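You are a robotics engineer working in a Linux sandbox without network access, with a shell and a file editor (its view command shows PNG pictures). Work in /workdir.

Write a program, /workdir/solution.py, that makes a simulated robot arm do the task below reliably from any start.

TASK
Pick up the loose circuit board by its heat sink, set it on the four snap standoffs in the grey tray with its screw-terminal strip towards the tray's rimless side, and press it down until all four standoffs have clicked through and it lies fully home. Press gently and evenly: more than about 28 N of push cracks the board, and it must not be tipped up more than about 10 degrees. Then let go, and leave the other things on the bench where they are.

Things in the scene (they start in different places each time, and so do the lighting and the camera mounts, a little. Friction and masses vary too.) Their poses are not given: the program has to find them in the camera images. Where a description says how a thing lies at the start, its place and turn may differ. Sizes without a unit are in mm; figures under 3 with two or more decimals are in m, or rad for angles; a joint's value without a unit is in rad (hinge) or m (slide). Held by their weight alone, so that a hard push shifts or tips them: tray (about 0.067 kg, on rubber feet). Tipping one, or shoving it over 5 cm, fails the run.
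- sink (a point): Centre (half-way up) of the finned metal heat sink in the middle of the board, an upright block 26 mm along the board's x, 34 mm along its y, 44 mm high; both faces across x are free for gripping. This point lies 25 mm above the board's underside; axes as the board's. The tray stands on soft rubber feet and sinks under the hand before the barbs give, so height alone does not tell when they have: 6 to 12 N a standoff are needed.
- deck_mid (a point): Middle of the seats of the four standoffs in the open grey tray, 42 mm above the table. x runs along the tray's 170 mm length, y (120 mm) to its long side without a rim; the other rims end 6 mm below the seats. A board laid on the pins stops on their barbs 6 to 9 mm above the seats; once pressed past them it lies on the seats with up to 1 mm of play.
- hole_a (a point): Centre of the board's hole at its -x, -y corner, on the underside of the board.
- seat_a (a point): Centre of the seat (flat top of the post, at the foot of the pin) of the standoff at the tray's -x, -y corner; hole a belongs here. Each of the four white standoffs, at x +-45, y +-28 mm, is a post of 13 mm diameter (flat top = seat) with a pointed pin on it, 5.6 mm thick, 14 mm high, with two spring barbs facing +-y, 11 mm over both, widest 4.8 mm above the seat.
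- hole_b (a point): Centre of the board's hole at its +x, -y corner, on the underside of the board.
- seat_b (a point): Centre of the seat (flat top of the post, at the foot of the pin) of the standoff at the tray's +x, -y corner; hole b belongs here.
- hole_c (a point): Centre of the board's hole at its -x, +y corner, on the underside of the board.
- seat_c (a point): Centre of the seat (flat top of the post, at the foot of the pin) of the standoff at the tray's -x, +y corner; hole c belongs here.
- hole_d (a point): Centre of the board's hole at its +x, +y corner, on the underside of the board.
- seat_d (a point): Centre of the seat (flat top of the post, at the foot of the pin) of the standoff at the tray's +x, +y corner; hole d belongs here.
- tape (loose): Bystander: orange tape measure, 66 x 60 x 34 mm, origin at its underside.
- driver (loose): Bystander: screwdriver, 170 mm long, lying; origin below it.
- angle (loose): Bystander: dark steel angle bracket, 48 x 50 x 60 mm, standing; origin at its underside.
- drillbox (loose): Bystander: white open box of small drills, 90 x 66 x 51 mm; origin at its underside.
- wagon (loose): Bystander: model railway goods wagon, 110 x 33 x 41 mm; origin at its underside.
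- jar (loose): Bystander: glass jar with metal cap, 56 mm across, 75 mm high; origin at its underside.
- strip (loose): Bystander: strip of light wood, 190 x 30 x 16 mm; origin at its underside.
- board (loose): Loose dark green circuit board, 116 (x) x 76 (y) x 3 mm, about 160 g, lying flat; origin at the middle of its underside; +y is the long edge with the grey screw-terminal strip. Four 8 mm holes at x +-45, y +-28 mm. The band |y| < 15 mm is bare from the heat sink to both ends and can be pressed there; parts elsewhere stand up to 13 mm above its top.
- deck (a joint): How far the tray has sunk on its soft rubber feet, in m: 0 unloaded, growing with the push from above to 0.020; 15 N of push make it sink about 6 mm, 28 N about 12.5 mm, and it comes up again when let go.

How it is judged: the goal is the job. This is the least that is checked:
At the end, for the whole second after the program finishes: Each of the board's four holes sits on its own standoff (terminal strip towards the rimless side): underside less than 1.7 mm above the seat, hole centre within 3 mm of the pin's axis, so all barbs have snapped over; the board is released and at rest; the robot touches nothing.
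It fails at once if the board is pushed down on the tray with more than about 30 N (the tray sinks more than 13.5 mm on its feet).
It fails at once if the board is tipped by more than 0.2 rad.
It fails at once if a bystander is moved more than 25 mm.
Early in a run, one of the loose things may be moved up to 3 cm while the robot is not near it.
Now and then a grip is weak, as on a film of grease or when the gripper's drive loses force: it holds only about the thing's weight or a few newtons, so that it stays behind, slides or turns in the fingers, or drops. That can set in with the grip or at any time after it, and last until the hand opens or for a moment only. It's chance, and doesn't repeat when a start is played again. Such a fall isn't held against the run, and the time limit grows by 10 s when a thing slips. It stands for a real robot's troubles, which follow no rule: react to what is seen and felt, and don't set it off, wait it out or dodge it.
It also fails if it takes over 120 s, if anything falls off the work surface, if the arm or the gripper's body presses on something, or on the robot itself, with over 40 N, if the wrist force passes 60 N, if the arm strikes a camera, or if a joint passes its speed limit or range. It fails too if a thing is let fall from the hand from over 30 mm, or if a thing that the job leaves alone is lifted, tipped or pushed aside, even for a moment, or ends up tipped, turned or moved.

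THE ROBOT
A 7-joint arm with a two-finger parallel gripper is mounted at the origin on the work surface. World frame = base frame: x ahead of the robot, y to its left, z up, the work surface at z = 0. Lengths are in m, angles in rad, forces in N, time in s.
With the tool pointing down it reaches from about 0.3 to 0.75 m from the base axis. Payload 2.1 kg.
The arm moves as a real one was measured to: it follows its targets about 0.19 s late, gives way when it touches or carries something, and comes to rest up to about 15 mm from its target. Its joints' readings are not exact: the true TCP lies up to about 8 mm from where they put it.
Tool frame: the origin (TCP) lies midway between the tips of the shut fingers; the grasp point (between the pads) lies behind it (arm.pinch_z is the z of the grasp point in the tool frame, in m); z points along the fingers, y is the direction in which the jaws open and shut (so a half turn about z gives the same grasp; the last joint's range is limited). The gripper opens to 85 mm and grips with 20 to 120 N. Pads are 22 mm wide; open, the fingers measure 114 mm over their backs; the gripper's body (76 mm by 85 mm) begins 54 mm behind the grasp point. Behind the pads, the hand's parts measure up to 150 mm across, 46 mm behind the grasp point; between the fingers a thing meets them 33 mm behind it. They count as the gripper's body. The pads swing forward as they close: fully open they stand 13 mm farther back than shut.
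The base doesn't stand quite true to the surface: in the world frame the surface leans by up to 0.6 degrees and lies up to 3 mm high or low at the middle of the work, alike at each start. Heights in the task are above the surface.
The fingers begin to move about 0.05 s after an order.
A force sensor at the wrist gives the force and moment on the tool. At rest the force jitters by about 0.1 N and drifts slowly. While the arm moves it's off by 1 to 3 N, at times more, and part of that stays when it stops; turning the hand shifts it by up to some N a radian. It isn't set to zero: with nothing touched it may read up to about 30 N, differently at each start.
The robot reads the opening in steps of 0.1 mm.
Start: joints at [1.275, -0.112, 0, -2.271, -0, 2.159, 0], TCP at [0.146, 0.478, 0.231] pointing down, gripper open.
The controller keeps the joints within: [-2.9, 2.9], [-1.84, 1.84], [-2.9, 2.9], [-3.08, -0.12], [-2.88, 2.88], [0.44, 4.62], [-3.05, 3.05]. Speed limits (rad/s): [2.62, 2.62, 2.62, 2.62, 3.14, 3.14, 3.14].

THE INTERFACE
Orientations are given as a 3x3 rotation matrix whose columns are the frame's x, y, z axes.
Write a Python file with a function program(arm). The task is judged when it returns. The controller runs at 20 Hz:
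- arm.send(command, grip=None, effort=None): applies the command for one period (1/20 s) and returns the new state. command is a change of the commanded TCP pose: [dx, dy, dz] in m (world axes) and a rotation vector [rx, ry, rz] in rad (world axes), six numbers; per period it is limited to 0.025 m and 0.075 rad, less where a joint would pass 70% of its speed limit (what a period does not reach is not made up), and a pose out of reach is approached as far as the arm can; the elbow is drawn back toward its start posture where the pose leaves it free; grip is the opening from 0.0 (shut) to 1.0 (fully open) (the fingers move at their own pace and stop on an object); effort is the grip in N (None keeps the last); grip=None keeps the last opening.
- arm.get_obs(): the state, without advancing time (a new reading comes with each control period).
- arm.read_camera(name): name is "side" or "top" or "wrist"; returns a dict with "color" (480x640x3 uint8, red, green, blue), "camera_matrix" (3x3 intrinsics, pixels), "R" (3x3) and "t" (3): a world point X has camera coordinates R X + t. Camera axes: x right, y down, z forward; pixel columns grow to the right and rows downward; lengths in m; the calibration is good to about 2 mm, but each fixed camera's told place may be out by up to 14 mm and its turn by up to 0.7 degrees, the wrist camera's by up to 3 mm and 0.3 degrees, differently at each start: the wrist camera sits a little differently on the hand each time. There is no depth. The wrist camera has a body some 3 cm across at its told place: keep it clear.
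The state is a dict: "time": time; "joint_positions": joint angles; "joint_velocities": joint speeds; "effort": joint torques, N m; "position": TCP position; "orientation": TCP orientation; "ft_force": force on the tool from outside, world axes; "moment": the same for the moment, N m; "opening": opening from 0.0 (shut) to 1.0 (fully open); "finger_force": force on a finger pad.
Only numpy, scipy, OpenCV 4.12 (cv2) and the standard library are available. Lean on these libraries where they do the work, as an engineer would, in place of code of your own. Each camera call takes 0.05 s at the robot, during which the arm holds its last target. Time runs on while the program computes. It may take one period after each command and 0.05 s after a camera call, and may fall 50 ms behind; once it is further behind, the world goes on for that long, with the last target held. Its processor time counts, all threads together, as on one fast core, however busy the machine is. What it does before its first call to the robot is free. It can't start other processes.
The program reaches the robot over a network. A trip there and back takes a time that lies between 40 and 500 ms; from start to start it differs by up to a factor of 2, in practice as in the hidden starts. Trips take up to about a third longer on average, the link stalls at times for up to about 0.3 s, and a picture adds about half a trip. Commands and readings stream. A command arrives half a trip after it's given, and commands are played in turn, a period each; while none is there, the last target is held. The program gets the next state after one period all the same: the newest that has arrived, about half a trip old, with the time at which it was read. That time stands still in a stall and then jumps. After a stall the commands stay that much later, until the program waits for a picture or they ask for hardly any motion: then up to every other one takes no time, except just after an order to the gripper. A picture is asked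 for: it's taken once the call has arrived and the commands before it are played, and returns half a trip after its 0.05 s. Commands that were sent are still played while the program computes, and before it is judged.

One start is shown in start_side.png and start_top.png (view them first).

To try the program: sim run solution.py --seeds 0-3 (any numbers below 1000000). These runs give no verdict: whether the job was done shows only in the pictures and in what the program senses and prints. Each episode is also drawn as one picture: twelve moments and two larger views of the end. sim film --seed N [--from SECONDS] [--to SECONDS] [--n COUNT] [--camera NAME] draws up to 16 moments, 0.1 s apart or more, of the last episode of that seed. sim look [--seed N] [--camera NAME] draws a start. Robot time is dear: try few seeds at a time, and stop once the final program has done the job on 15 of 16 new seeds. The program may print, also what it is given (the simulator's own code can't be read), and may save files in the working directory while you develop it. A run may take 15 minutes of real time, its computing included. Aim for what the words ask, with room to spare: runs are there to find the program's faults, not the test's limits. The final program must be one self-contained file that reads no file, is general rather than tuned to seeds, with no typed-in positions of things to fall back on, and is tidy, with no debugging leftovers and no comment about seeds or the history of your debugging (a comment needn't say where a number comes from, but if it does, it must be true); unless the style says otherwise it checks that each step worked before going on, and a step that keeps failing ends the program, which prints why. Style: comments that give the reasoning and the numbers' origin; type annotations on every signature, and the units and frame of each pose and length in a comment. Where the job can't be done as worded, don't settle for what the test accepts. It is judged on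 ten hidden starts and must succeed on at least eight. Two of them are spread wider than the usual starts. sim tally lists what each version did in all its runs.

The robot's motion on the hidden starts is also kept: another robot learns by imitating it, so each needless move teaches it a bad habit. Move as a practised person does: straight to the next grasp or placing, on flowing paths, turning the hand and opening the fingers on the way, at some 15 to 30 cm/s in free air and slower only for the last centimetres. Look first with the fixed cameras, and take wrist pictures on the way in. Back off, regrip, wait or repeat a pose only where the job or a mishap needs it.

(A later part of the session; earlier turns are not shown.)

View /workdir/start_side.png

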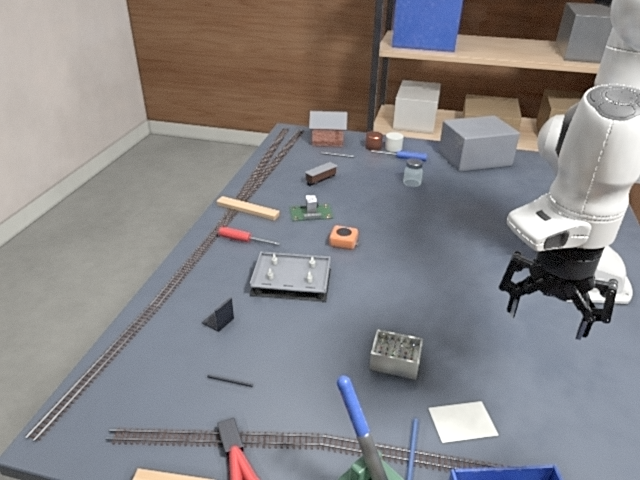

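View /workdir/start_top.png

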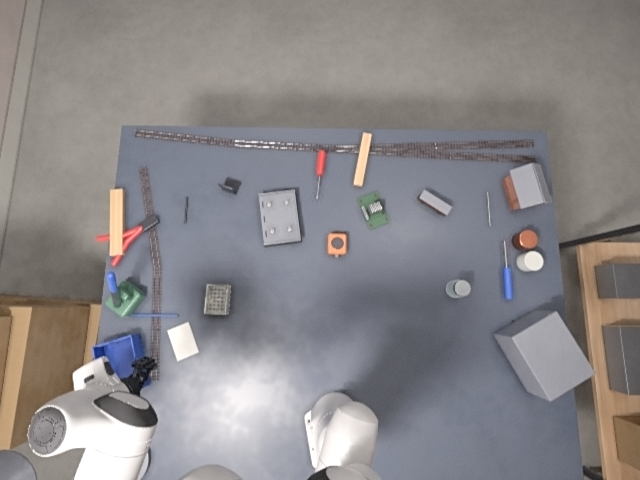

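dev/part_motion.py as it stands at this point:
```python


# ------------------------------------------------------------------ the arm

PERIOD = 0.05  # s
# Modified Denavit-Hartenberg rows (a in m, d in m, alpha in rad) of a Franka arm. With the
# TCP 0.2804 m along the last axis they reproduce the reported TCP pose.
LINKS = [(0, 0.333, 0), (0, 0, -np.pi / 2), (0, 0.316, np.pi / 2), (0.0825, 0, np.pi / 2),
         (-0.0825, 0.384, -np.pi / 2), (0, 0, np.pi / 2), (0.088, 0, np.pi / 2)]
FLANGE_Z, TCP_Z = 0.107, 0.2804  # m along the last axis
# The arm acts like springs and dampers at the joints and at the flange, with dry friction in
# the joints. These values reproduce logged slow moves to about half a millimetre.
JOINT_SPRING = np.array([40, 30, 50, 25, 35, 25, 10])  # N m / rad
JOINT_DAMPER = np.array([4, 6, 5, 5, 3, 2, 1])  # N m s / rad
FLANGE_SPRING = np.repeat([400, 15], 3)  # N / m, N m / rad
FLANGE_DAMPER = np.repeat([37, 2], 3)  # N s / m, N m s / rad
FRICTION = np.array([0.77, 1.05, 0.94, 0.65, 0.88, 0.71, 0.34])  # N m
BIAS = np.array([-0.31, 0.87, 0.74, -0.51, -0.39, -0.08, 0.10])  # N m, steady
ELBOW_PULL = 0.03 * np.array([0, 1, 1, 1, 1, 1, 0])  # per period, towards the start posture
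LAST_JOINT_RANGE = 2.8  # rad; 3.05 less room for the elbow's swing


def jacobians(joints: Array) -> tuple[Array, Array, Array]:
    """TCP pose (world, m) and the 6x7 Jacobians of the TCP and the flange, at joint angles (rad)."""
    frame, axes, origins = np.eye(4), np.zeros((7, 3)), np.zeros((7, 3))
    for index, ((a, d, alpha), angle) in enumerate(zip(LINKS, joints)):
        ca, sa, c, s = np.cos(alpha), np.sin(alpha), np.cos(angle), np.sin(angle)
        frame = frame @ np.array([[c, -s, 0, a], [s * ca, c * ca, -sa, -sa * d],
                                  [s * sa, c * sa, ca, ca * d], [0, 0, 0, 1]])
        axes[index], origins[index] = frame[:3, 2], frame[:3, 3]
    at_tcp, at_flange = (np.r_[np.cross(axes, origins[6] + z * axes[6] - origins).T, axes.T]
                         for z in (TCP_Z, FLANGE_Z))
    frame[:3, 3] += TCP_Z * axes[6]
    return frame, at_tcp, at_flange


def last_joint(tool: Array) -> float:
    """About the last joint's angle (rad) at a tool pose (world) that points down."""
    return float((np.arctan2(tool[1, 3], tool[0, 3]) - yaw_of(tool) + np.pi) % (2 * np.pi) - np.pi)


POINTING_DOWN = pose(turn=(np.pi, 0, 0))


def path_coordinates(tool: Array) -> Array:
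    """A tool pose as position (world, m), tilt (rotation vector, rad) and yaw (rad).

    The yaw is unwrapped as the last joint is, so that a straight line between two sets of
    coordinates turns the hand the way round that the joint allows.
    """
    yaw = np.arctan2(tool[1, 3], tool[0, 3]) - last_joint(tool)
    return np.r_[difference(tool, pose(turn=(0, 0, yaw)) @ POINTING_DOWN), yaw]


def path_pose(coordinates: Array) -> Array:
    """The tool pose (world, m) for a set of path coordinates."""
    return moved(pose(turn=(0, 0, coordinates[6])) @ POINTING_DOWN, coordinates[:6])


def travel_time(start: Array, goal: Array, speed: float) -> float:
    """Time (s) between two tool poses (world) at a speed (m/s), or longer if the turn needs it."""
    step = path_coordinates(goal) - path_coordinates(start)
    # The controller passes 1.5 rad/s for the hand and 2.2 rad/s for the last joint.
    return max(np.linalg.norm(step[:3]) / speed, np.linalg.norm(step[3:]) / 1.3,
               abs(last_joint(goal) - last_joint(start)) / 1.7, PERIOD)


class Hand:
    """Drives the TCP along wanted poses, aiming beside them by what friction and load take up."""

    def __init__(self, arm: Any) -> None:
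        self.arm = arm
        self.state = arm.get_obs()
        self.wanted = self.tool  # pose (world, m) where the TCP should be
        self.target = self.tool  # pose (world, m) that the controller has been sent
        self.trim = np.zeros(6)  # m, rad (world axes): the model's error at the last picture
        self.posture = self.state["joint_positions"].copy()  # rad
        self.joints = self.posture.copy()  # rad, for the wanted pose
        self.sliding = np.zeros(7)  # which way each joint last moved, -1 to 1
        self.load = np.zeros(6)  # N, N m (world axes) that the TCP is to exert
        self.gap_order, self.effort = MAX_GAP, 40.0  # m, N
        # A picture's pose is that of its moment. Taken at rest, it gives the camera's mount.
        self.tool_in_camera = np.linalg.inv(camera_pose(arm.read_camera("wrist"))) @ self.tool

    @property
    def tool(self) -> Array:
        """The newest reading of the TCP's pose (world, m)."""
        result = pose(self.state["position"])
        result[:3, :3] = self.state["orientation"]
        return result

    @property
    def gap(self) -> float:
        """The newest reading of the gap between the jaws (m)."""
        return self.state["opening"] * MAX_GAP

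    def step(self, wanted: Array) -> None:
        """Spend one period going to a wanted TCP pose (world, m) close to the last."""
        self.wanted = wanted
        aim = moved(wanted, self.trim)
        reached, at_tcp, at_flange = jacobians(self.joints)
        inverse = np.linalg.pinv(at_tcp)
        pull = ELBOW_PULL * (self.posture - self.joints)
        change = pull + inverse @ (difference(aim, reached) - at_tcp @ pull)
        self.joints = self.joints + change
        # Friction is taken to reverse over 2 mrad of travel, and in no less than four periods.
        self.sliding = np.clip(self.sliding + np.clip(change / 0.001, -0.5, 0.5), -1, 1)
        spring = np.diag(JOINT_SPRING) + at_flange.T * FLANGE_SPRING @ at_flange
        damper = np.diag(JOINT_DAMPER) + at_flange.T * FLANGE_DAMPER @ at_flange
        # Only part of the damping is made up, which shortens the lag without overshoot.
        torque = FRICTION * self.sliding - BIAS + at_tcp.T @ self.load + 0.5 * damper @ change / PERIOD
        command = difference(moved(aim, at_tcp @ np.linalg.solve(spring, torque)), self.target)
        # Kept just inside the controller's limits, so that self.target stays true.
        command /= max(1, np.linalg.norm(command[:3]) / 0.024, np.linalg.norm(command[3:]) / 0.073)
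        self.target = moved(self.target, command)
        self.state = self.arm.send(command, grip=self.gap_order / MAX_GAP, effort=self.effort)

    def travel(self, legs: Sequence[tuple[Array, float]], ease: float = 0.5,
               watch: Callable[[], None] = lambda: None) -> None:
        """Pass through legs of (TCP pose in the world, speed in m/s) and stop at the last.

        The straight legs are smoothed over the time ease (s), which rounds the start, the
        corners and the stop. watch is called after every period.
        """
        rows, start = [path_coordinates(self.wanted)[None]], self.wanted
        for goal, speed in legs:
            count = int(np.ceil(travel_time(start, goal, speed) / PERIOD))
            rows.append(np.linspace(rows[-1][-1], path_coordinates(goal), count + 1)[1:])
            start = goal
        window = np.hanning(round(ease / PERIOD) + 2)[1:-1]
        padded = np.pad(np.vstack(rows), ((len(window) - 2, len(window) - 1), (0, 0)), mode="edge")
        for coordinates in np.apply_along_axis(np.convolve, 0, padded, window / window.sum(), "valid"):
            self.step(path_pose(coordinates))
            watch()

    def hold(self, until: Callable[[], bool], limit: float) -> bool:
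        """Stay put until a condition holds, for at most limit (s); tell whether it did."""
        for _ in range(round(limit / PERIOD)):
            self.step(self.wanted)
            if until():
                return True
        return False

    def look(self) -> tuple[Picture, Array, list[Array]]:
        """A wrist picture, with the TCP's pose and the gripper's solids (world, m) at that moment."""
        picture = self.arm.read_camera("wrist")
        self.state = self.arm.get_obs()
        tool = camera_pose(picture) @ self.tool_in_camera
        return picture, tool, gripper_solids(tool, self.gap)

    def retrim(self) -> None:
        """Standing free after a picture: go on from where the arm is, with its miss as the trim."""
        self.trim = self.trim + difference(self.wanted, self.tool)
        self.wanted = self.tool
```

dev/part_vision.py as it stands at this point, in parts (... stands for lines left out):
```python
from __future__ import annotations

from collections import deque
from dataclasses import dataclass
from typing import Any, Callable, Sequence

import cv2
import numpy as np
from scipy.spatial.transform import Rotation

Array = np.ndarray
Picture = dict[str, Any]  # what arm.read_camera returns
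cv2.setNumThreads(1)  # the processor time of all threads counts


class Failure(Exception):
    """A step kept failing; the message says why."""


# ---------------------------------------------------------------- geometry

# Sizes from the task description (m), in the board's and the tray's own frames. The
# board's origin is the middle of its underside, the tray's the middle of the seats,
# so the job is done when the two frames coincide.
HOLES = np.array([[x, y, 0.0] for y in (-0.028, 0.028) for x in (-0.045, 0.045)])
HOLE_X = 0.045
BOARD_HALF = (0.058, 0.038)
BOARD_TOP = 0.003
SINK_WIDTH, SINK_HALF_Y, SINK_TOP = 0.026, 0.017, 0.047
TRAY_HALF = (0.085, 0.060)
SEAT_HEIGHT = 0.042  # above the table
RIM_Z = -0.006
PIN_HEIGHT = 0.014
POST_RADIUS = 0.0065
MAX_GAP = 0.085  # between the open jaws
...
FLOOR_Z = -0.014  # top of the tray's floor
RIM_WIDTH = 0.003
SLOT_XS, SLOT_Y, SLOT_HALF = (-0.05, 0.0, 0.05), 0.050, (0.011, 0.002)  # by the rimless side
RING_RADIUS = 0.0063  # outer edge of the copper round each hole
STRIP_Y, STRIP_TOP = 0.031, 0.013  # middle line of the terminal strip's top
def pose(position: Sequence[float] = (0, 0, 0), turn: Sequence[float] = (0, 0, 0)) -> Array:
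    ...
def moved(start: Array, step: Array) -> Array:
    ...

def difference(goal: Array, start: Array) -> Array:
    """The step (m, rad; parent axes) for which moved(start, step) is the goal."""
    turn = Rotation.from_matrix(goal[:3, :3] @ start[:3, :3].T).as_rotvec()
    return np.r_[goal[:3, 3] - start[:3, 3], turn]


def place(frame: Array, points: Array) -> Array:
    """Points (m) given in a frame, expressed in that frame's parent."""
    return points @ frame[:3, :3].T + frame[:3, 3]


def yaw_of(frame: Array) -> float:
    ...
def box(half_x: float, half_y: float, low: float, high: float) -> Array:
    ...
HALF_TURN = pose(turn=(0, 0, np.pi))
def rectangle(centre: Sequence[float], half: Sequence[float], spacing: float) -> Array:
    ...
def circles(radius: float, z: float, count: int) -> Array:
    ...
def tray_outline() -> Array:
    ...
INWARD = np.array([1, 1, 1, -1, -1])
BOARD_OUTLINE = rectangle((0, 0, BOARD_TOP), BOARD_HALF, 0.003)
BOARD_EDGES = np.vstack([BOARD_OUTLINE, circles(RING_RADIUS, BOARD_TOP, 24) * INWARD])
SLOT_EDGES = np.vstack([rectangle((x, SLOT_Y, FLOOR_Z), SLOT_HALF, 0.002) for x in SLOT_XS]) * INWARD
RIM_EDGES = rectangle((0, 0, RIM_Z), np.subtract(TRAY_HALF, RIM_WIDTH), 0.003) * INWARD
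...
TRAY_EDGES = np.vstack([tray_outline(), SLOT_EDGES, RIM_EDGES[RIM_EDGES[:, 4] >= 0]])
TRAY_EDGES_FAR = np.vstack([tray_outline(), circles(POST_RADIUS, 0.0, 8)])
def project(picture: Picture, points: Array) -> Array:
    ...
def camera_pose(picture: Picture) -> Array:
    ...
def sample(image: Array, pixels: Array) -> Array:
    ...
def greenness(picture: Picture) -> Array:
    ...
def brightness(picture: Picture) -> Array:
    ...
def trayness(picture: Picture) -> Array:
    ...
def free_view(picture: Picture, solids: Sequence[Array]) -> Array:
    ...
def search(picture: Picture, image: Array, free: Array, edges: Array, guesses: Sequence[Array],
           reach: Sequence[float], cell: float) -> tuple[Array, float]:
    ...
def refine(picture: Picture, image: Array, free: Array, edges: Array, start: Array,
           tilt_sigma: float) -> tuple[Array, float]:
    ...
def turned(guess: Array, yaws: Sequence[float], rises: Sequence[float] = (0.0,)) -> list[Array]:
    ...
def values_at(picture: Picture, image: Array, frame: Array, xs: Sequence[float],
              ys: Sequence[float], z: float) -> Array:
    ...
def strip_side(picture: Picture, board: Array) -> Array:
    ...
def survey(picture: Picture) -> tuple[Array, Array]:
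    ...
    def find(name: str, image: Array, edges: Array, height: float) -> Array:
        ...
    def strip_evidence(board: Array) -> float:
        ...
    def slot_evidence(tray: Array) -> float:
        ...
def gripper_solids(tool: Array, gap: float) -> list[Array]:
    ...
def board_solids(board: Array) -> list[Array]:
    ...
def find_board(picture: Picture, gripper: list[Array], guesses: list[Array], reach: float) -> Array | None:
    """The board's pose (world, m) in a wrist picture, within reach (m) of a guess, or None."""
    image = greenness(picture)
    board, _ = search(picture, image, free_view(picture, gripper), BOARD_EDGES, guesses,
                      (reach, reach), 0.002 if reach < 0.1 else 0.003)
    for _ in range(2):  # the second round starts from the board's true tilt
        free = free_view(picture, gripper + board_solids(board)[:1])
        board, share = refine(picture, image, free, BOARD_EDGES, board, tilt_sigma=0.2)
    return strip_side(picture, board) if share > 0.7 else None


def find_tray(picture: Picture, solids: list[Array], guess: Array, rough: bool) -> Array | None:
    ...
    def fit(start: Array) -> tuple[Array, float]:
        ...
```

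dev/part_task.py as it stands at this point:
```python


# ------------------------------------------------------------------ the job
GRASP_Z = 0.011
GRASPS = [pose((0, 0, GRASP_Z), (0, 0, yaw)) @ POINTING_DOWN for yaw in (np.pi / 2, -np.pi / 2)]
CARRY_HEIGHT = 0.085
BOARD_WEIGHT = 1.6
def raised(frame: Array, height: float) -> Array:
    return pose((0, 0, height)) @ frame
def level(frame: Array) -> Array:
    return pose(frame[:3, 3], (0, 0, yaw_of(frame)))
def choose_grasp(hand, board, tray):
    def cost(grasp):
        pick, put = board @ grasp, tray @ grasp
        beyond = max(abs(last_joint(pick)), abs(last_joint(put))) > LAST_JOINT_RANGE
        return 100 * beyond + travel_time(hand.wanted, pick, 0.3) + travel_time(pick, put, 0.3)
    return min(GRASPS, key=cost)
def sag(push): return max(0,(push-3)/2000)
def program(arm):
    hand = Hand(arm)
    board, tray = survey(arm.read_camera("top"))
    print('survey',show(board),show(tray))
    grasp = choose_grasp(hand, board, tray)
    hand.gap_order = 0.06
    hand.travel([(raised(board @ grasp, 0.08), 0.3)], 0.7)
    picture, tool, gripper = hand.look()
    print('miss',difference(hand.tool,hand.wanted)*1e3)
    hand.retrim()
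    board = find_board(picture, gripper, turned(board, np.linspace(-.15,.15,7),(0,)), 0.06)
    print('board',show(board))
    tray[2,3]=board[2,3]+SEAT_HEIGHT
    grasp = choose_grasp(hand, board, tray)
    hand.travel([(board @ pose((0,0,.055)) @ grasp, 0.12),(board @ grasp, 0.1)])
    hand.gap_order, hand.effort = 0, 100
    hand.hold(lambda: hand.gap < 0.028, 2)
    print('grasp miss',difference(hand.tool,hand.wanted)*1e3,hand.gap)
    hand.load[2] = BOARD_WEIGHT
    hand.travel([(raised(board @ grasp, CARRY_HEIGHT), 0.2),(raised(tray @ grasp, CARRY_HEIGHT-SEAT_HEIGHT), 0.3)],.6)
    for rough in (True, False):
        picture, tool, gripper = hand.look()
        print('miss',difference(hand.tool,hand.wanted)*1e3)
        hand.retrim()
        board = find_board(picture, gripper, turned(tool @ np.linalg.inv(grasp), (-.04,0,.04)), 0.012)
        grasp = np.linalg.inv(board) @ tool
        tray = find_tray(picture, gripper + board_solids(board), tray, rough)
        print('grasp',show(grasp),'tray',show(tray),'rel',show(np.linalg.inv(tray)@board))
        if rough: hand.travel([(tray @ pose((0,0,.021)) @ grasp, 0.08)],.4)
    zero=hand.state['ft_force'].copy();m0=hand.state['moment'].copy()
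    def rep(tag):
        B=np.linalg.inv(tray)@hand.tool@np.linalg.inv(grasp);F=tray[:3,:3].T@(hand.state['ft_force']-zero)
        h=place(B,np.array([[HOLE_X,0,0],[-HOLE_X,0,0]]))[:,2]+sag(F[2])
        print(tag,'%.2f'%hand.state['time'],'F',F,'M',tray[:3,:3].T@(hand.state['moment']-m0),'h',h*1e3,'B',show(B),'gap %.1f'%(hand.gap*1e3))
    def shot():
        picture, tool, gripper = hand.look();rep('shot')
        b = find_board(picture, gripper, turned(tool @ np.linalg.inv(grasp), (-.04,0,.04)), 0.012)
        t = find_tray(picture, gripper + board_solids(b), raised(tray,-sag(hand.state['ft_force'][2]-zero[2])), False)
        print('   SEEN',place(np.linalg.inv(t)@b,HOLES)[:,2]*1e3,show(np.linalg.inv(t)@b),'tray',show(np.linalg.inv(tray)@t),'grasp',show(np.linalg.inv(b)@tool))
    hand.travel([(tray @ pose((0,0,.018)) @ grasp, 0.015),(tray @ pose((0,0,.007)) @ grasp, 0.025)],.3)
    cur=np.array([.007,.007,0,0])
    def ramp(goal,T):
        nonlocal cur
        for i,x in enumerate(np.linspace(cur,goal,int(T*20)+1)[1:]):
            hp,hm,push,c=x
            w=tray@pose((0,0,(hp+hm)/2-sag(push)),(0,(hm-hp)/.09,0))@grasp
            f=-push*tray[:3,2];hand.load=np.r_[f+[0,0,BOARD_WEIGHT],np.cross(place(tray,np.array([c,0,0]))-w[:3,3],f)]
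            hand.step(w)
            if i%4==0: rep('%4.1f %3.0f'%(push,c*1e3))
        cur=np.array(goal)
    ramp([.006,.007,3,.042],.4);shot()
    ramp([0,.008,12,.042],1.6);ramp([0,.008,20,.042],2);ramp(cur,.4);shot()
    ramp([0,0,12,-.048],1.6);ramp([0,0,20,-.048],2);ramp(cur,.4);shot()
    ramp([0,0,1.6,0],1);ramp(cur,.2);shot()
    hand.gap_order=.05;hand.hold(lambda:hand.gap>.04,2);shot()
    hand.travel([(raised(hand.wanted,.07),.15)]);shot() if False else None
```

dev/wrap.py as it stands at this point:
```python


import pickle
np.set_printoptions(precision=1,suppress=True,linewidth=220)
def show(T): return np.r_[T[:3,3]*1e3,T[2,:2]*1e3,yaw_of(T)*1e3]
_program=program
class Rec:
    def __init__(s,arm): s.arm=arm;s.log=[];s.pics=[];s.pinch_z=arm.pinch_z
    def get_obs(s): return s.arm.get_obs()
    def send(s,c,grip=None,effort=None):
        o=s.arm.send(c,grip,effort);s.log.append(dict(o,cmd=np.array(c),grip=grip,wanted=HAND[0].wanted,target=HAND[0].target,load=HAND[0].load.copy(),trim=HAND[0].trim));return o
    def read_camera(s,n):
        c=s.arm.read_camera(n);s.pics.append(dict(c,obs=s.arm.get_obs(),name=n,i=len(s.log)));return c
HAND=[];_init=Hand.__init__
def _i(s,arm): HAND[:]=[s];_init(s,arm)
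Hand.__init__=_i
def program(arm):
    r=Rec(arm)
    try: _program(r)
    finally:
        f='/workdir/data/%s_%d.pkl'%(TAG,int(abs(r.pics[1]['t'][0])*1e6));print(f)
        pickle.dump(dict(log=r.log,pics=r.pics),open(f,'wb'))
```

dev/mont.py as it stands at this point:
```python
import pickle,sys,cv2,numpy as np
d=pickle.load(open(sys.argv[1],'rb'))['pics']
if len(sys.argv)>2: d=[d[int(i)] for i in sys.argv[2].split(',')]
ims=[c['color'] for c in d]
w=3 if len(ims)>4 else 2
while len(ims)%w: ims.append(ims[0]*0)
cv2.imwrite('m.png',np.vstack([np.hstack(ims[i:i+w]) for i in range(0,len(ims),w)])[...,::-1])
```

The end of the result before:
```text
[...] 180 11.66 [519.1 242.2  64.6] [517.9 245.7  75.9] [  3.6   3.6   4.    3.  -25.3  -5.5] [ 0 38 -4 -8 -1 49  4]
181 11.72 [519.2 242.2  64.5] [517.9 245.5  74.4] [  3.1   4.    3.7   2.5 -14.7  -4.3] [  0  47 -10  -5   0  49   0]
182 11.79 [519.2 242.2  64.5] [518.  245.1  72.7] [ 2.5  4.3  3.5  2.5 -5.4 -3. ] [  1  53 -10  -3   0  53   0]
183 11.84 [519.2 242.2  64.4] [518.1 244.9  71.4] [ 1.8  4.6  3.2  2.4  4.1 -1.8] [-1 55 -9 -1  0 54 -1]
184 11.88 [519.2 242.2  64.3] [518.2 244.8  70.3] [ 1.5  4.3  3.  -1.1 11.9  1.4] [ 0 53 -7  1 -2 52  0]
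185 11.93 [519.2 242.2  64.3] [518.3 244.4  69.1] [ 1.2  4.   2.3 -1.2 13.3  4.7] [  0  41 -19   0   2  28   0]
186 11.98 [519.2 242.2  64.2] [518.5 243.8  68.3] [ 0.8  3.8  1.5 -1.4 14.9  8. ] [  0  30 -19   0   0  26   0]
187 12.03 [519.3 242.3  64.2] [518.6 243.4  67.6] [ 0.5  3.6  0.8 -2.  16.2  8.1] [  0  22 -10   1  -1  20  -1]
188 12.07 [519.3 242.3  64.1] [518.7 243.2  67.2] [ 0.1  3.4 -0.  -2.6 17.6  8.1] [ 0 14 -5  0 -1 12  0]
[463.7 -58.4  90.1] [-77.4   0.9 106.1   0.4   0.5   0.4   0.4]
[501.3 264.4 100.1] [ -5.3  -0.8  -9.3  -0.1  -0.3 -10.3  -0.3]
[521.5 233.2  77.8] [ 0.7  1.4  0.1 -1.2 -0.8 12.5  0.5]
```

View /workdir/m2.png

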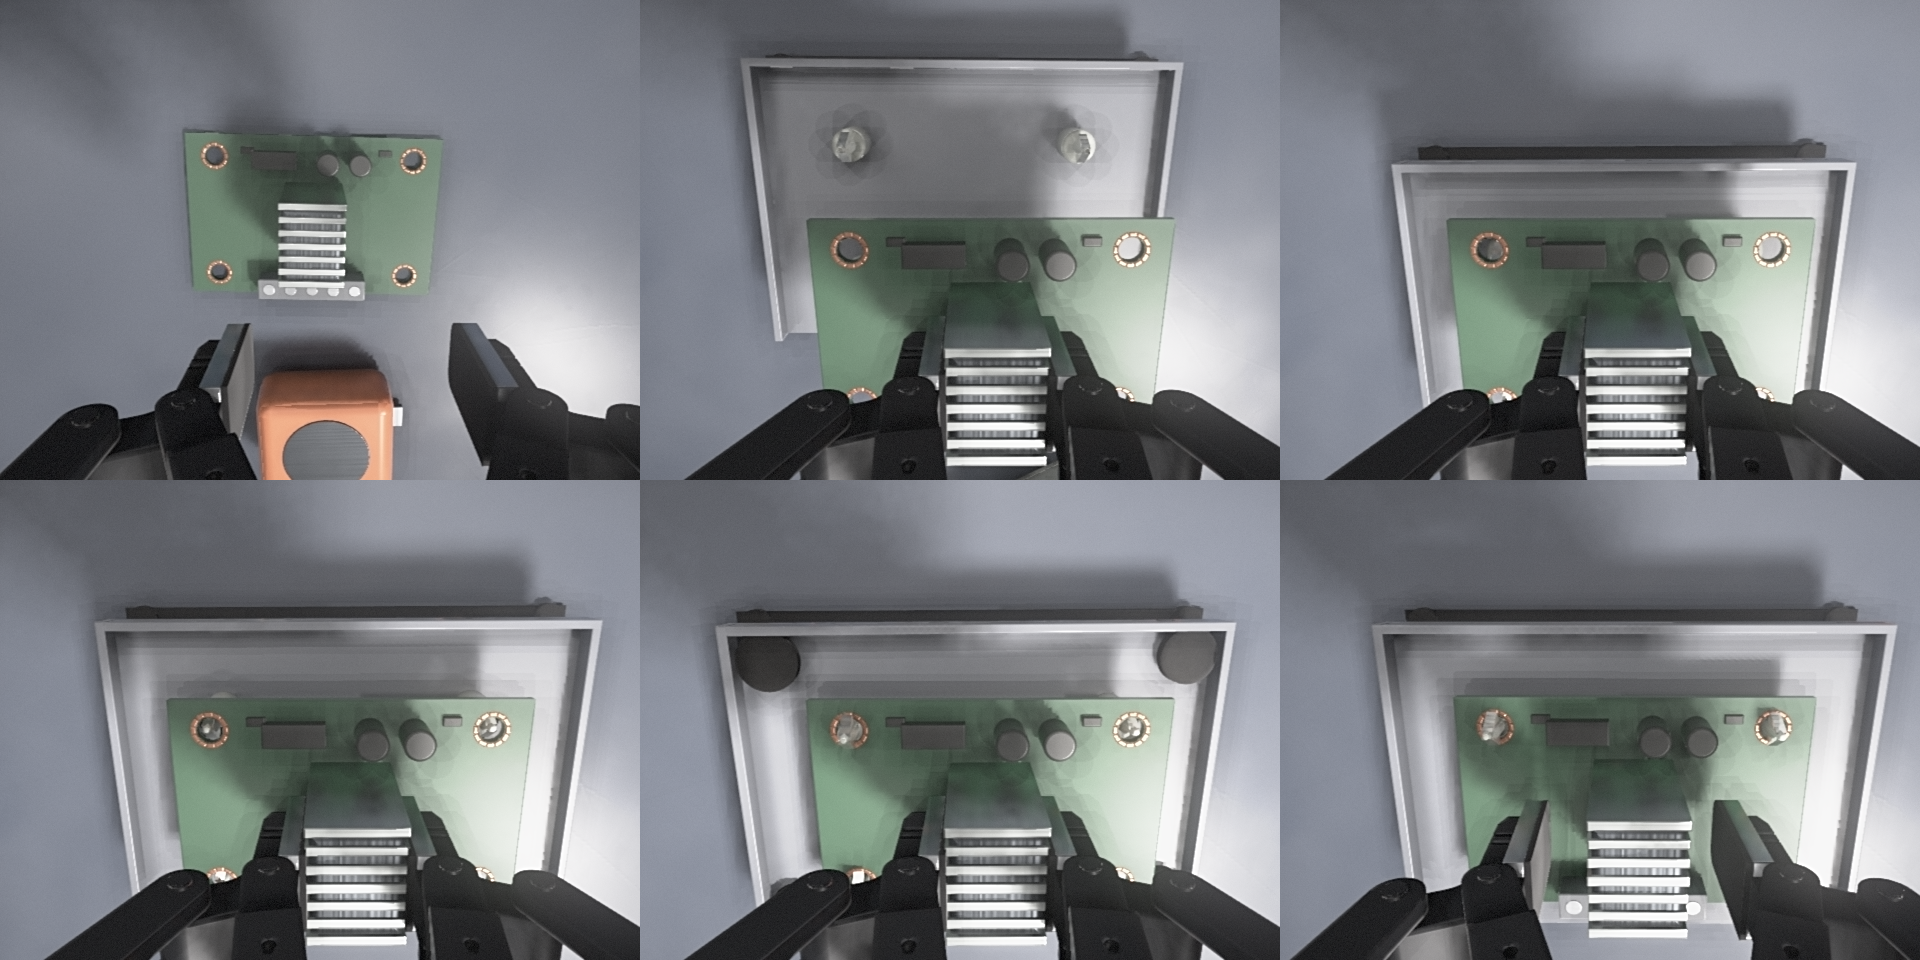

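```bash
cd /workdir; python3 - <<'E'
import re
s=open('dev/part_motion.py').read()
s=s.replace("""JOINT_DAMPER = np.array([4, 6, 5, 5, 3, 2, 1])  # N m s / rad
""","").replace("""FLANGE_DAMPER = np.repeat([37, 2], 3)  # N s / m, N m s / rad
""","").replace("springs and dampers","springs")
s=s.replace("""        self.trim = np.zeros(6)  # m, rad (world axes): the model's error at the last picture
""","").replace("""        aim = moved(wanted, self.trim)
""","").replace("difference(aim, reached)","difference(wanted, reached)").replace("moved(aim,","moved(wanted,")
s=s.replace("""        damper = np.diag(JOINT_DAMPER) + at_flange.T * FLANGE_DAMPER @ at_flange
        # Only part of the damping is made up, which shortens the lag without overshoot.
""","").replace(" + 0.5 * damper @ change / PERIOD","")
s=s[:s.index("    def retrim")].rstrip()+"\n"
s=s.replace("""        self.state = self.arm.get_obs()
        tool = camera""","""        self.state = self.arm.get_obs()
        self.wanted = self.tool  # friction has the arm stuck here, so the next move starts here
        tool = camera""")
s=s.replace('''    def step(self, wanted''','''    @property
    def force(self) -> Array:
        """The newest reading of the force on the tool (N, world axes), with the sensor's offset."""
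        return self.state["ft_force"]

    def step(self, wanted''')
s=s.replace('''    def hold(self, until: Callable[[], bool], limit: float) -> bool:
        """Stay put until a condition holds, for at most limit (s); tell whether it did."""''','''    def hold(self, limit: float, until: Callable[[], bool] = lambda: False) -> bool:
        """Stay put for limit (s), or until a condition holds; tell whether it did."""''')
open('dev/part_motion.py','w').write(s)
s=open('dev/part_vision.py').read()
s=s.replace('''

# ---------------------------------------------------------------- geometry''','''

class Mishap(Exception):
    """The board is not where it was thought to be, and has to be looked for and gripped anew."""


# ---------------------------------------------------------------- geometry''',1)
s=s.replace("from dataclasses import dataclass\n","")
s=s.replace('''def place(frame''','''def raised(frame: Array, height: float) -> Array:
    """The pose shifted by a height (m) along the parent's z."""
    return pose((0, 0, height)) @ frame


def place(frame''')
open('dev/part_vision.py','w').write(s)
s=open('dev/wrap.py').read().replace(",trim=HAND[0].trim",",fn=sys._getframe(2).f_code.co_name+'/'+sys._getframe(3).f_code.co_name,job=dict(JOB[0].__dict__,hand=None) if JOB else None").replace("import pickle","import pickle,sys")
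s=s.replace("def program(arm):",'''JOB=[];_ji=Job.__init__
def _j(s,*a): JOB[:]=[s];_ji(s,*a)
Job.__init__=_j
_ob=Job.observe
def _o(s,*a,**k):
    w=s.hand.wanted;r=_ob(s,*a,**k);rel=np.linalg.inv(s.tray)@s.board
    print('%.1f obs'%s.hand.state['time'],r,'miss',difference(s.hand.tool,w)*1e3,'rel',show(rel),'holes',place(rel,HOLES)[:,2]*1e3,'grasp',show(s.grasp),'shares',SH);SH.clear();return r
Job.observe=_o
SH=[];_rf=refine
def refine(*a,**k):
    r=_rf(*a,**k);SH.append(round(r[1],2));return r
def program(arm):''')
open('dev/wrap.py','w').write(s)
E
cat > dev/part_task.py <<'E'


# ------------------------------------------------------------------ the job

# The two TCP poses (board frame, m) that put the jaws on the heat sink's faces across x. The
# tips stay 8 mm above the board, so that nearly the whole pad bears the rocking moment.
GRASPS = [pose((0, 0, BOARD_TOP + 0.008), (0, 0, yaw)) @ POINTING_DOWN for yaw in (np.pi / 2, -np.pi / 2)]
OPEN_GAP = 0.056  # m: 15 mm clear on each side, with the fingers' backs still over the board
GRIP_FORCE = 100.0  # N
BOARD_WEIGHT = 1.6  # N
FAST = 0.3  # m/s, in free air
LOOK_HEIGHT = 0.08  # m above the grasp: the fingertips clear the tallest bystander, 75 mm
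CARRY_HEIGHT = 0.045  # m above the seats: the board is 87 mm above the table and clears it too
HOVER_HEIGHT = PIN_HEIGHT + 0.008  # m above the seats, for the last picture
BARB_HEIGHT = 0.007  # m above the seats, about where the board stops on the barbs
ENTERED_HEIGHT = 0.0105  # m: between the barbs (9 mm at most) and the pins' tips (14 mm)
HOME_HEIGHT = 0.0017  # m: the task's limit for a hole that is home
MAX_PUSH = 25.0  # N: two standoffs need up to 24 N, and the board cracks at about 28 N
FEEDBACK_DELAY = 1.0  # s from a command to a reading of its effect: slowest trip plus the arm's lag
ATTEMPTS = 4


def sag(push: float) -> float:
    """How far (m) the tray sinks under a push (N): the line through 6 mm at 15 N, 12.5 mm at 28 N."""
    return max(0.0, (push - 3) / 2000)


def toward(value: float, goal: float, rate: float) -> float:
    """A value after one period of moving towards a goal at a rate (its unit per s)."""
    return value + float(np.clip(goal - value, -rate * PERIOD, rate * PERIOD))


class Job:
    """What is known of the scene, and the steps of the job."""

    def __init__(self, hand: Hand, board: Array, tray: Array) -> None:
        self.hand = hand
        self.board, self.tray = board, tray  # poses (world, m), the tray's when unloaded
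        self.tray_is_rough = True  # not yet seen with the wrist camera
        self.grasp = GRASPS[0]  # TCP pose (board frame, m)
        self.force_zero = hand.force  # N, world axes: the reading with an empty hand
        # What is asked for while pressing: the heights (m) of the board's -x and +x holes above
        # their seats, the push (N), and where it acts (m along the tray's x).
        self.ends = {-1: BARB_HEIGHT, 1: BARB_HEIGHT}
        self.push, self.lever = 0.0, 0.0

    def run(self) -> None:
        """Do the job; after a mishap, take it up again from wherever the board then lies."""
        trouble = ""
        lost = False
        for attempt in range(ATTEMPTS):
            try:
                if lost:
                    self.look_around()
                if lost or attempt == 0:
                    self.approach()
                lost = False
                self.grip()
                if self.on_pins():
                    self.observe()
                else:
                    self.carry()
                    self.set_down()
                # A board that has slid in the fingers is gripped afresh before it is pressed.
                if min(np.linalg.norm(difference(self.grasp, grasp) * [1, 1, 1, 0.05, 0.05, 0.05])
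                       for grasp in GRASPS) < 0.008:
                    self.press(first=(-1) ** attempt)
                self.release()
                if self.is_home():
                    self.hand.travel([(raised(self.hand.wanted, LOOK_HEIGHT), 0.2)])
                    return
                trouble = "the board is not home"
            except Mishap as mishap:
                trouble, lost = str(mishap), True
            print(f"Attempt {attempt + 1}: {trouble}.")
        raise Failure(f"{trouble}, after {ATTEMPTS} attempts")

    # ---- what is seen and felt

    def hole_offsets(self) -> Array:
        """Each hole's offset from its seat (m, tray axes) as last seen, in the order of HOLES."""
        return place(np.linalg.inv(self.tray) @ self.board, HOLES) - HOLES

    def side_miss(self) -> float:
        """The largest sideways distance (m) of a hole from its pin, as last seen."""
        return float(np.linalg.norm(self.hole_offsets()[:, :2], axis=1).max())

    def on_pins(self) -> bool:
        """Whether the pins were last seen to be in the holes."""
        return self.side_miss() < 0.004 and self.hole_offsets()[:, 2].min() < ENTERED_HEIGHT

    def is_home(self) -> bool:
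        """Whether both ends were last seen home; one hole's height is good to about 1 mm only."""
        heights = self.hole_offsets()[:, 2].reshape(2, 2)
        return self.on_pins() and heights.mean(axis=0).max() < HOME_HEIGHT and heights.max() < HOME_HEIGHT + 0.001

    def felt_push(self) -> float:
        """The force (N) between the board and the tray, the board's weight included."""
        return float((self.hand.force - self.force_zero) @ self.tray[:3, 2]) + BOARD_WEIGHT

    def felt_height(self, end: int) -> float:
        """Height (m) of the holes at the -x or +x end (-1, 1) above their sunken seats."""
        board = np.linalg.inv(self.tray) @ self.hand.tool @ np.linalg.inv(self.grasp)
        return float(place(board, np.array([end * HOLE_X, 0, 0]))[2]) + sag(self.felt_push())

    def check_held(self) -> None:
        """Jaws that shut well past the heat sink's width have lost it."""
        if self.hand.gap < SINK_WIDTH - 0.007:
            raise Mishap("the board is not in the fingers")

    def observe(self) -> bool:
        """Measure the board at the hand and the tray below it; tell whether both were found.

        As they come from one picture, the errors of the arm and of the camera's mount drop out
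        of where one lies against the other.
        """
        picture, tool, gripper = self.hand.look()
        guess = tool @ np.linalg.inv(self.grasp)
        board = find_board(picture, gripper, turned(guess, (-0.03, 0, 0.03)), 0.01)
        if board is None:  # it may have slid, by up to the pads' length
            guesses = turned(guess, np.linspace(-0.1, 0.1, 5), np.linspace(-0.032, 0.016, 7))
            board = find_board(picture, gripper, guesses, 0.035)
        if board is None:
            self.board = guess
            return False
        # The fingers cannot turn the board end for end, and may hide the strip.
        self.board = board if board[:3, 0] @ guess[:3, 0] > 0 else board @ HALF_TURN
        self.grasp = np.linalg.inv(self.board) @ tool
        tray = find_tray(picture, gripper + board_solids(self.board), self.tray, self.tray_is_rough)
        if tray is None:
            return False
        self.tray, self.tray_is_rough = tray, False
        return True

    # ---- fetching the board

    def choose_grasp(self) -> None:
        """Of the two grasps, take the quicker one that the last joint can bring to the tray."""
        def cost(grasp: Array) -> float:
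            """Time (s) to the board and on to the tray, plus a penalty beyond the joint's range."""
            pick, put = self.board @ grasp, self.tray @ grasp
            beyond = max(0.0, max(abs(last_joint(pick)), abs(last_joint(put))) - LAST_JOINT_RANGE)
            return 100 * beyond + travel_time(self.hand.wanted, pick, FAST) + travel_time(pick, put, FAST)

        self.grasp = min(GRASPS, key=cost)

    def approach(self) -> None:
        """Go above the board and measure it from close by, as it may have been moved meanwhile."""
        self.choose_grasp()
        self.hand.gap_order = OPEN_GAP
        self.hand.travel([(raised(self.board @ self.grasp, LOOK_HEIGHT), FAST)], ease=0.7)
        picture, _, gripper = self.hand.look()
        board = find_board(picture, gripper, turned(self.board, np.linspace(-0.18, 0.18, 7)), 0.06)
        if board is None:
            raise Mishap("the wrist camera does not show the board")
        self.board = strip_side(picture, board)
        if self.tray_is_rough and board[2, 3] < 0.02:  # on the table, so it gives the table's height
            self.tray = raised(self.tray, board[2, 3] + SEAT_HEIGHT - self.tray[2, 3])
        self.choose_grasp()

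    def look_around(self) -> None:
        """Find a lost board, at any turn, on the table or the tray near where it was last known."""
        hand, table = self.hand, self.tray[2, 3] - SEAT_HEIGHT
        hand.gap_order, hand.load = OPEN_GAP, np.zeros(6)
        clear = raised(hand.wanted, max(0.0, table + 0.11 - hand.wanted[2, 3]))  # fingers off the sink
        view = pose((*self.board[:2, 3], table + 0.18), (0, 0, yaw_of(clear))) @ POINTING_DOWN
        hand.travel([(clear, 0.2), (view, FAST)])
        picture, _, gripper = hand.look()
        guesses = turned(pose((*self.board[:2, 3], table)), np.arange(0, np.pi, np.pi / 32),
                         (0, 0.025, SEAT_HEIGHT + BARB_HEIGHT))
        board = find_board(picture, gripper, guesses, 0.15)
        if board is None:
            self.board = survey(hand.arm.read_camera("top"))[0]
            return
        self.board = strip_side(picture, board)
        if np.linalg.norm(board[:2, 3] - self.tray[:2, 3]) < 0.15:  # the fall may have shifted the tray
            tray = find_tray(picture, gripper + board_solids(self.board), self.tray, rough=True)
            self.tray = self.tray if tray is None else tray

    def grip(self) -> None:
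        """Come down along the heat sink and shut the jaws on it."""
        hand = self.hand
        self.grasp = min(GRASPS, key=lambda grasp: np.linalg.norm(difference(grasp, self.grasp)[3:]))
        self.force_zero = hand.force

        def check_free() -> None:
            """Moving puts the sensor out by some 3 N; much more means a finger has met something."""
            if np.linalg.norm(hand.force - self.force_zero) > 12:
                raise Mishap("the fingers met something on the way to the heat sink")

        legs = [(self.board @ self.grasp, 0.1)]
        if (np.linalg.inv(self.board) @ hand.wanted)[2, 3] > SINK_TOP:  # line up above the sink first
            legs.insert(0, (self.board @ raised(self.grasp, SINK_TOP), 0.15))
        hand.travel(legs, watch=check_free)
        hand.gap_order, hand.effort = 0.0, GRIP_FORCE
        if not hand.hold(2.0, until=lambda: hand.gap < SINK_WIDTH + 0.002):
            raise Mishap("the jaws did not shut to the heat sink's width")

    def carry(self) -> None:
        """Lift the board and swing it over the tray."""
        hand = self.hand
        above = self.tray @ raised(self.grasp, CARRY_HEIGHT)
        hand.load = np.array([0, 0, BOARD_WEIGHT, 0, 0, 0])
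        hand.travel([(raised(hand.wanted, above[2, 3] - hand.wanted[2, 3]), 0.2), (above, FAST)],
                    ease=0.7, watch=self.track_board)

    def track_board(self) -> None:
        """Check that the board is still held, and note where, in case it falls."""
        self.check_held()
        self.board = self.hand.tool @ np.linalg.inv(self.grasp)

    # ---- putting it on the pins

    def set_down(self) -> None:
        """Line the holes up just above the pins, then lower the board until it rests on the barbs."""
        hand = self.hand
        for _ in range(8):
            found = self.observe()
            self.check_held()
            height = self.hole_offsets()[:, 2].min()
            if not found:  # from higher up and farther on, the board hides less of the tray
                self.tray_is_rough = True
                legs = [(self.tray @ raised(self.grasp, 0.08) @ pose((0.04, 0, 0)), 0.15)]
            elif self.side_miss() > 0.06:  # a long way or a turn, so stay above the bystanders
                legs = [(self.tray @ raised(self.grasp, CARRY_HEIGHT), 0.15)]
            elif self.side_miss() > 0.004 or height > HOVER_HEIGHT + 0.006:
                legs = [(self.tray @ raised(self.grasp, HOVER_HEIGHT), 0.08)]
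            elif self.lower(height):
                return
            else:
                legs = [(raised(hand.wanted, HOVER_HEIGHT - BARB_HEIGHT + sag(self.push)), 0.05)]
            if height < PIN_HEIGHT + 0.002 and self.push == 0:  # hanging low: off the pins first
                legs.insert(0, (raised(hand.wanted, HOVER_HEIGHT - height), 0.05))
            self.push, hand.load = 0.0, np.array([0, 0, BOARD_WEIGHT, 0, 0, 0])
            hand.travel(legs, watch=self.track_board)
        raise Failure("the board's holes could not be brought onto the pins")

    def lower(self, height: float) -> bool:
        """From a height (m) above the seats, go down onto the barbs; tell whether the pins entered."""
        if height > PIN_HEIGHT:  # the sensor is zeroed here, at rest and already turned as for the press
            self.force_zero = self.hand.force + [0, 0, BOARD_WEIGHT]
        legs = [(self.tray @ raised(self.grasp, min(height, PIN_HEIGHT + 0.005)), 0.015),
                (self.tray @ raised(self.grasp, BARB_HEIGHT), 0.025)]
        self.hand.travel(legs, ease=0.3, watch=self.track_board)
        self.ends, self.push, self.lever = {-1: BARB_HEIGHT, 1: BARB_HEIGHT}, 0.0, 0.0
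        for _ in range(round(2 * FEEDBACK_DELAY / PERIOD)):
            self.push = toward(self.push, 5.0, 8.0)  # enough for the pins' points to guide the holes
            self.lean()
            if max(self.felt_height(end) for end in self.ends) < ENTERED_HEIGHT:
                return True
        return False

    # ---- pressing it home

    def lean(self) -> None:
        """Spend one period holding the board as self.ends asks, with self.push at self.lever."""
        low, high = self.ends[-1], self.ends[1]
        board = pose((0, 0, (low + high) / 2 - sag(self.push)), (0, (low - high) / (2 * HOLE_X), 0))
        tool = self.tray @ board @ self.grasp
        force = -self.push * self.tray[:3, 2]
        arm = place(self.tray, np.array([self.lever, 0, 0])) - tool[:3, 3]
        self.hand.load = np.r_[force + [0, 0, BOARD_WEIGHT], np.cross(arm, force)]
        self.hand.step(tool)
        self.check_held()

    def press(self, first: int) -> None:
        """Rock the board home, beginning with its -x or +x end (first is -1 or 1).

        All four standoffs at once may need 48 N, which would crack the board; two need 24 N
        at most. The board's tilt in between is about 0.1 rad, half of what is allowed.
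        """
        if self.push == 0:  # gripped afresh on the pins: start from how it lies
            heights = self.hole_offsets()[:, 2].reshape(2, 2).mean(axis=0)
            self.ends = dict(zip((-1, 1), np.clip(heights, 0, BARB_HEIGHT)))
        if self.ends[-first] < HOME_HEIGHT:
            first = -first
        if self.ends[first] < HOME_HEIGHT or self.press_end(first, other_is_home=False):
            self.press_end(-first, other_is_home=True)

    def press_end(self, end: int, other_is_home: bool) -> bool:
        """Raise the push over the -x or +x standoffs (end is -1 or 1); tell whether they clicked.

        The tray's sinking is taken out of the felt height, so a click shows as its fall to the seats.
        """
        pushes = deque([self.push], maxlen=round(FEEDBACK_DELAY / PERIOD))
        lows, read_at = 0, self.hand.state["time"]
        for _ in range(round(8.0 / PERIOD)):
            self.lever = toward(self.lever, end * (HOLE_X - 0.002), 0.15)
            tilt = self.felt_height(end) - self.felt_height(-end)  # m, free of the force's error
            goal = 0.0
            if not other_is_home:  # lift the other end just off its barbs
                self.ends[-end] = toward(self.ends[-end], BARB_HEIGHT + 0.002, 0.003)
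            elif tilt > 0.0035:
                # Until the barbs' widest part is passed, only follow the board. Turning the hand
                # ahead of it would lever against the latched end and could tip the tray.
                goal = min(self.ends[end], tilt - 0.001)
            self.ends[end] = toward(self.ends[end], goal, 0.007)
            # The readings are late, so what was added during the delay counts as felt already.
            headroom = MAX_PUSH - self.felt_push() - max(0.0, self.push - pushes[0])
            fresh, read_at = self.hand.state["time"] > read_at, self.hand.state["time"]
            if fresh and end * self.lever > 0:
                limit = min(self.push + headroom, MAX_PUSH + 2)
                self.push = toward(self.push, limit, 9.0 if self.push < 11 else 4.0)
            elif self.push > 12 and fresh:  # ease off while the push changes ends
                self.push = toward(self.push, 12, 20.0)
            pushes.append(self.push)
            self.lean()
            lows = lows + 1 if self.felt_height(end) < HOME_HEIGHT - 0.0002 else 0
            if self.felt_height(end) < -0.004:  # lower than the seats: the fingers are sliding
                return False
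            if lows >= 3 and self.ends[end] < 1e-4:
                return True
        return False

    def release(self) -> None:
        """Let the tray come up, open the jaws, and look at how the board lies."""
        while self.push > BOARD_WEIGHT + 0.01:
            self.lever *= 0.8
            self.push = toward(self.push, BOARD_WEIGHT, 30.0)
            self.lean()
        self.push, self.lever, self.hand.load = 0.0, 0.0, np.zeros(6)
        self.hand.gap_order = OPEN_GAP
        self.hand.hold(0.4)  # the jaws take about this long to open
        if not self.observe():
            raise Mishap("the board and the tray cannot be made out after letting go")


def program(arm: Any) -> None:
    """Find the board and the tray, and snap the one onto the other."""
    try:
        hand = Hand(arm)
        Job(hand, *survey(arm.read_camera("top"))).run()
        print("The board is home on all four standoffs.")
    except Failure as failure:
        print(f"Stopped: {failure}.")
E
sed -i 's/    return strip_side(picture, board) if share > 0.7 else None/    return board if share > 0.7 else None/; s/"""The board.s pose (world, m) in a wrist picture, within reach (m) of a guess, or None."""/"""The board'"'"'s pose (world, m) but for a half turn, within reach (m) of a guess, or None."""/' dev/part_vision.py
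cat > dev/build.sh <<'E'
cat dev/part_head.py dev/part_vision.py dev/part_motion.py dev/part_task.py > solution.py
cat solution.py dev/wrap.py > dev/try.py; echo "TAG='$1'" >> dev/try.py
E
cat > dev/part_head.py <<'E'
"""Snap a circuit board onto the four standoffs of a tray.

The top camera finds board and tray roughly; the wrist camera measures each from close by, by
fitting their edges. The board is carried by its heat sink, lowered onto the pins and, in the
same grip, rocked home one end after the other, as all four barbs at once can need more than it
bears. A last picture checks the result.

Poses are 4x4 matrices in metres; "world" is the robot's base frame as the joint readings give it.
"""
E
sh dev/build.sh b; sim run dev/try.py --seeds 2-4
cat > dev/an.py <<'E'
import sys,glob,os;sys.path.insert(0,'dev');sys.path.insert(0,'.')
import pickle,numpy as np
from solution import *
np.set_printoptions(precision=1,suppress=True,linewidth=220)
def T(l):
    t=pose(l['position']);t[:3,:3]=l['orientation'];return t
def rows(d):
    for l in d['log']:
        j=l['job']
        if j is None or j['tray_is_rough']: continue
        B=np.linalg.inv(j['tray'])@T(l)@np.linalg.inv(j['grasp']);F=j['tray'][:3,:3].T@(l['ft_force']-j['force_zero'])+[0,0,1.6]
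        h=place(B,np.array([[-.045,0,0],[.045,0,0]]))[:,2]+sag(F[2])
        yield l,j,B,F,h
if __name__=='__main__':
  fs=sorted(glob.glob(sys.argv[1]),key=os.path.getmtime)
  for f in fs:
    d=pickle.load(open(f,'rb'));R=list(rows(d))
    if not R: print(f,'none');continue
    if len(sys.argv)>2:
        m0=R[0][0]['moment']
        for l,j,B,F,h in R[::int(sys.argv[2])]:
            print('%.2f %-22s push %4.1f lev %3.0f'%(l['time'],l['fn'],j['push'],j['lever']*1e3),'F',F,'M',j['tray'][:3,:3].T@(l['moment']-m0),'h',h*1e3,'xy',B[:2,3]*1e3,'roll %.0f yaw %.0f'%(B[2,1]*1e3,yaw_of(B)*1e3),'gap %.1f'%(l['opening']*85))
    e=next((B for l,j,B,F,h in R if h.mean()<.0145),None)
    print(f,'entry xy,yaw',None if e is None else np.r_[e[:2,3],yaw_of(e)]*1e3,'maxF %.1f'%max(r[3][2] for r in R),'maxlat %.1f'%max(np.hypot(*r[3][:2]) for r in R),'maxtilt %.3f'%max(np.hypot(*r[2][2,:2]) for r in R),'minz %.1f'%(1e3*min((r[4]-sag(r[3][2])).min() for r in R)),'T %.1f'%d['log'][-1]['time'])
E
python3 dev/an.py 'data/b_*' 3
```

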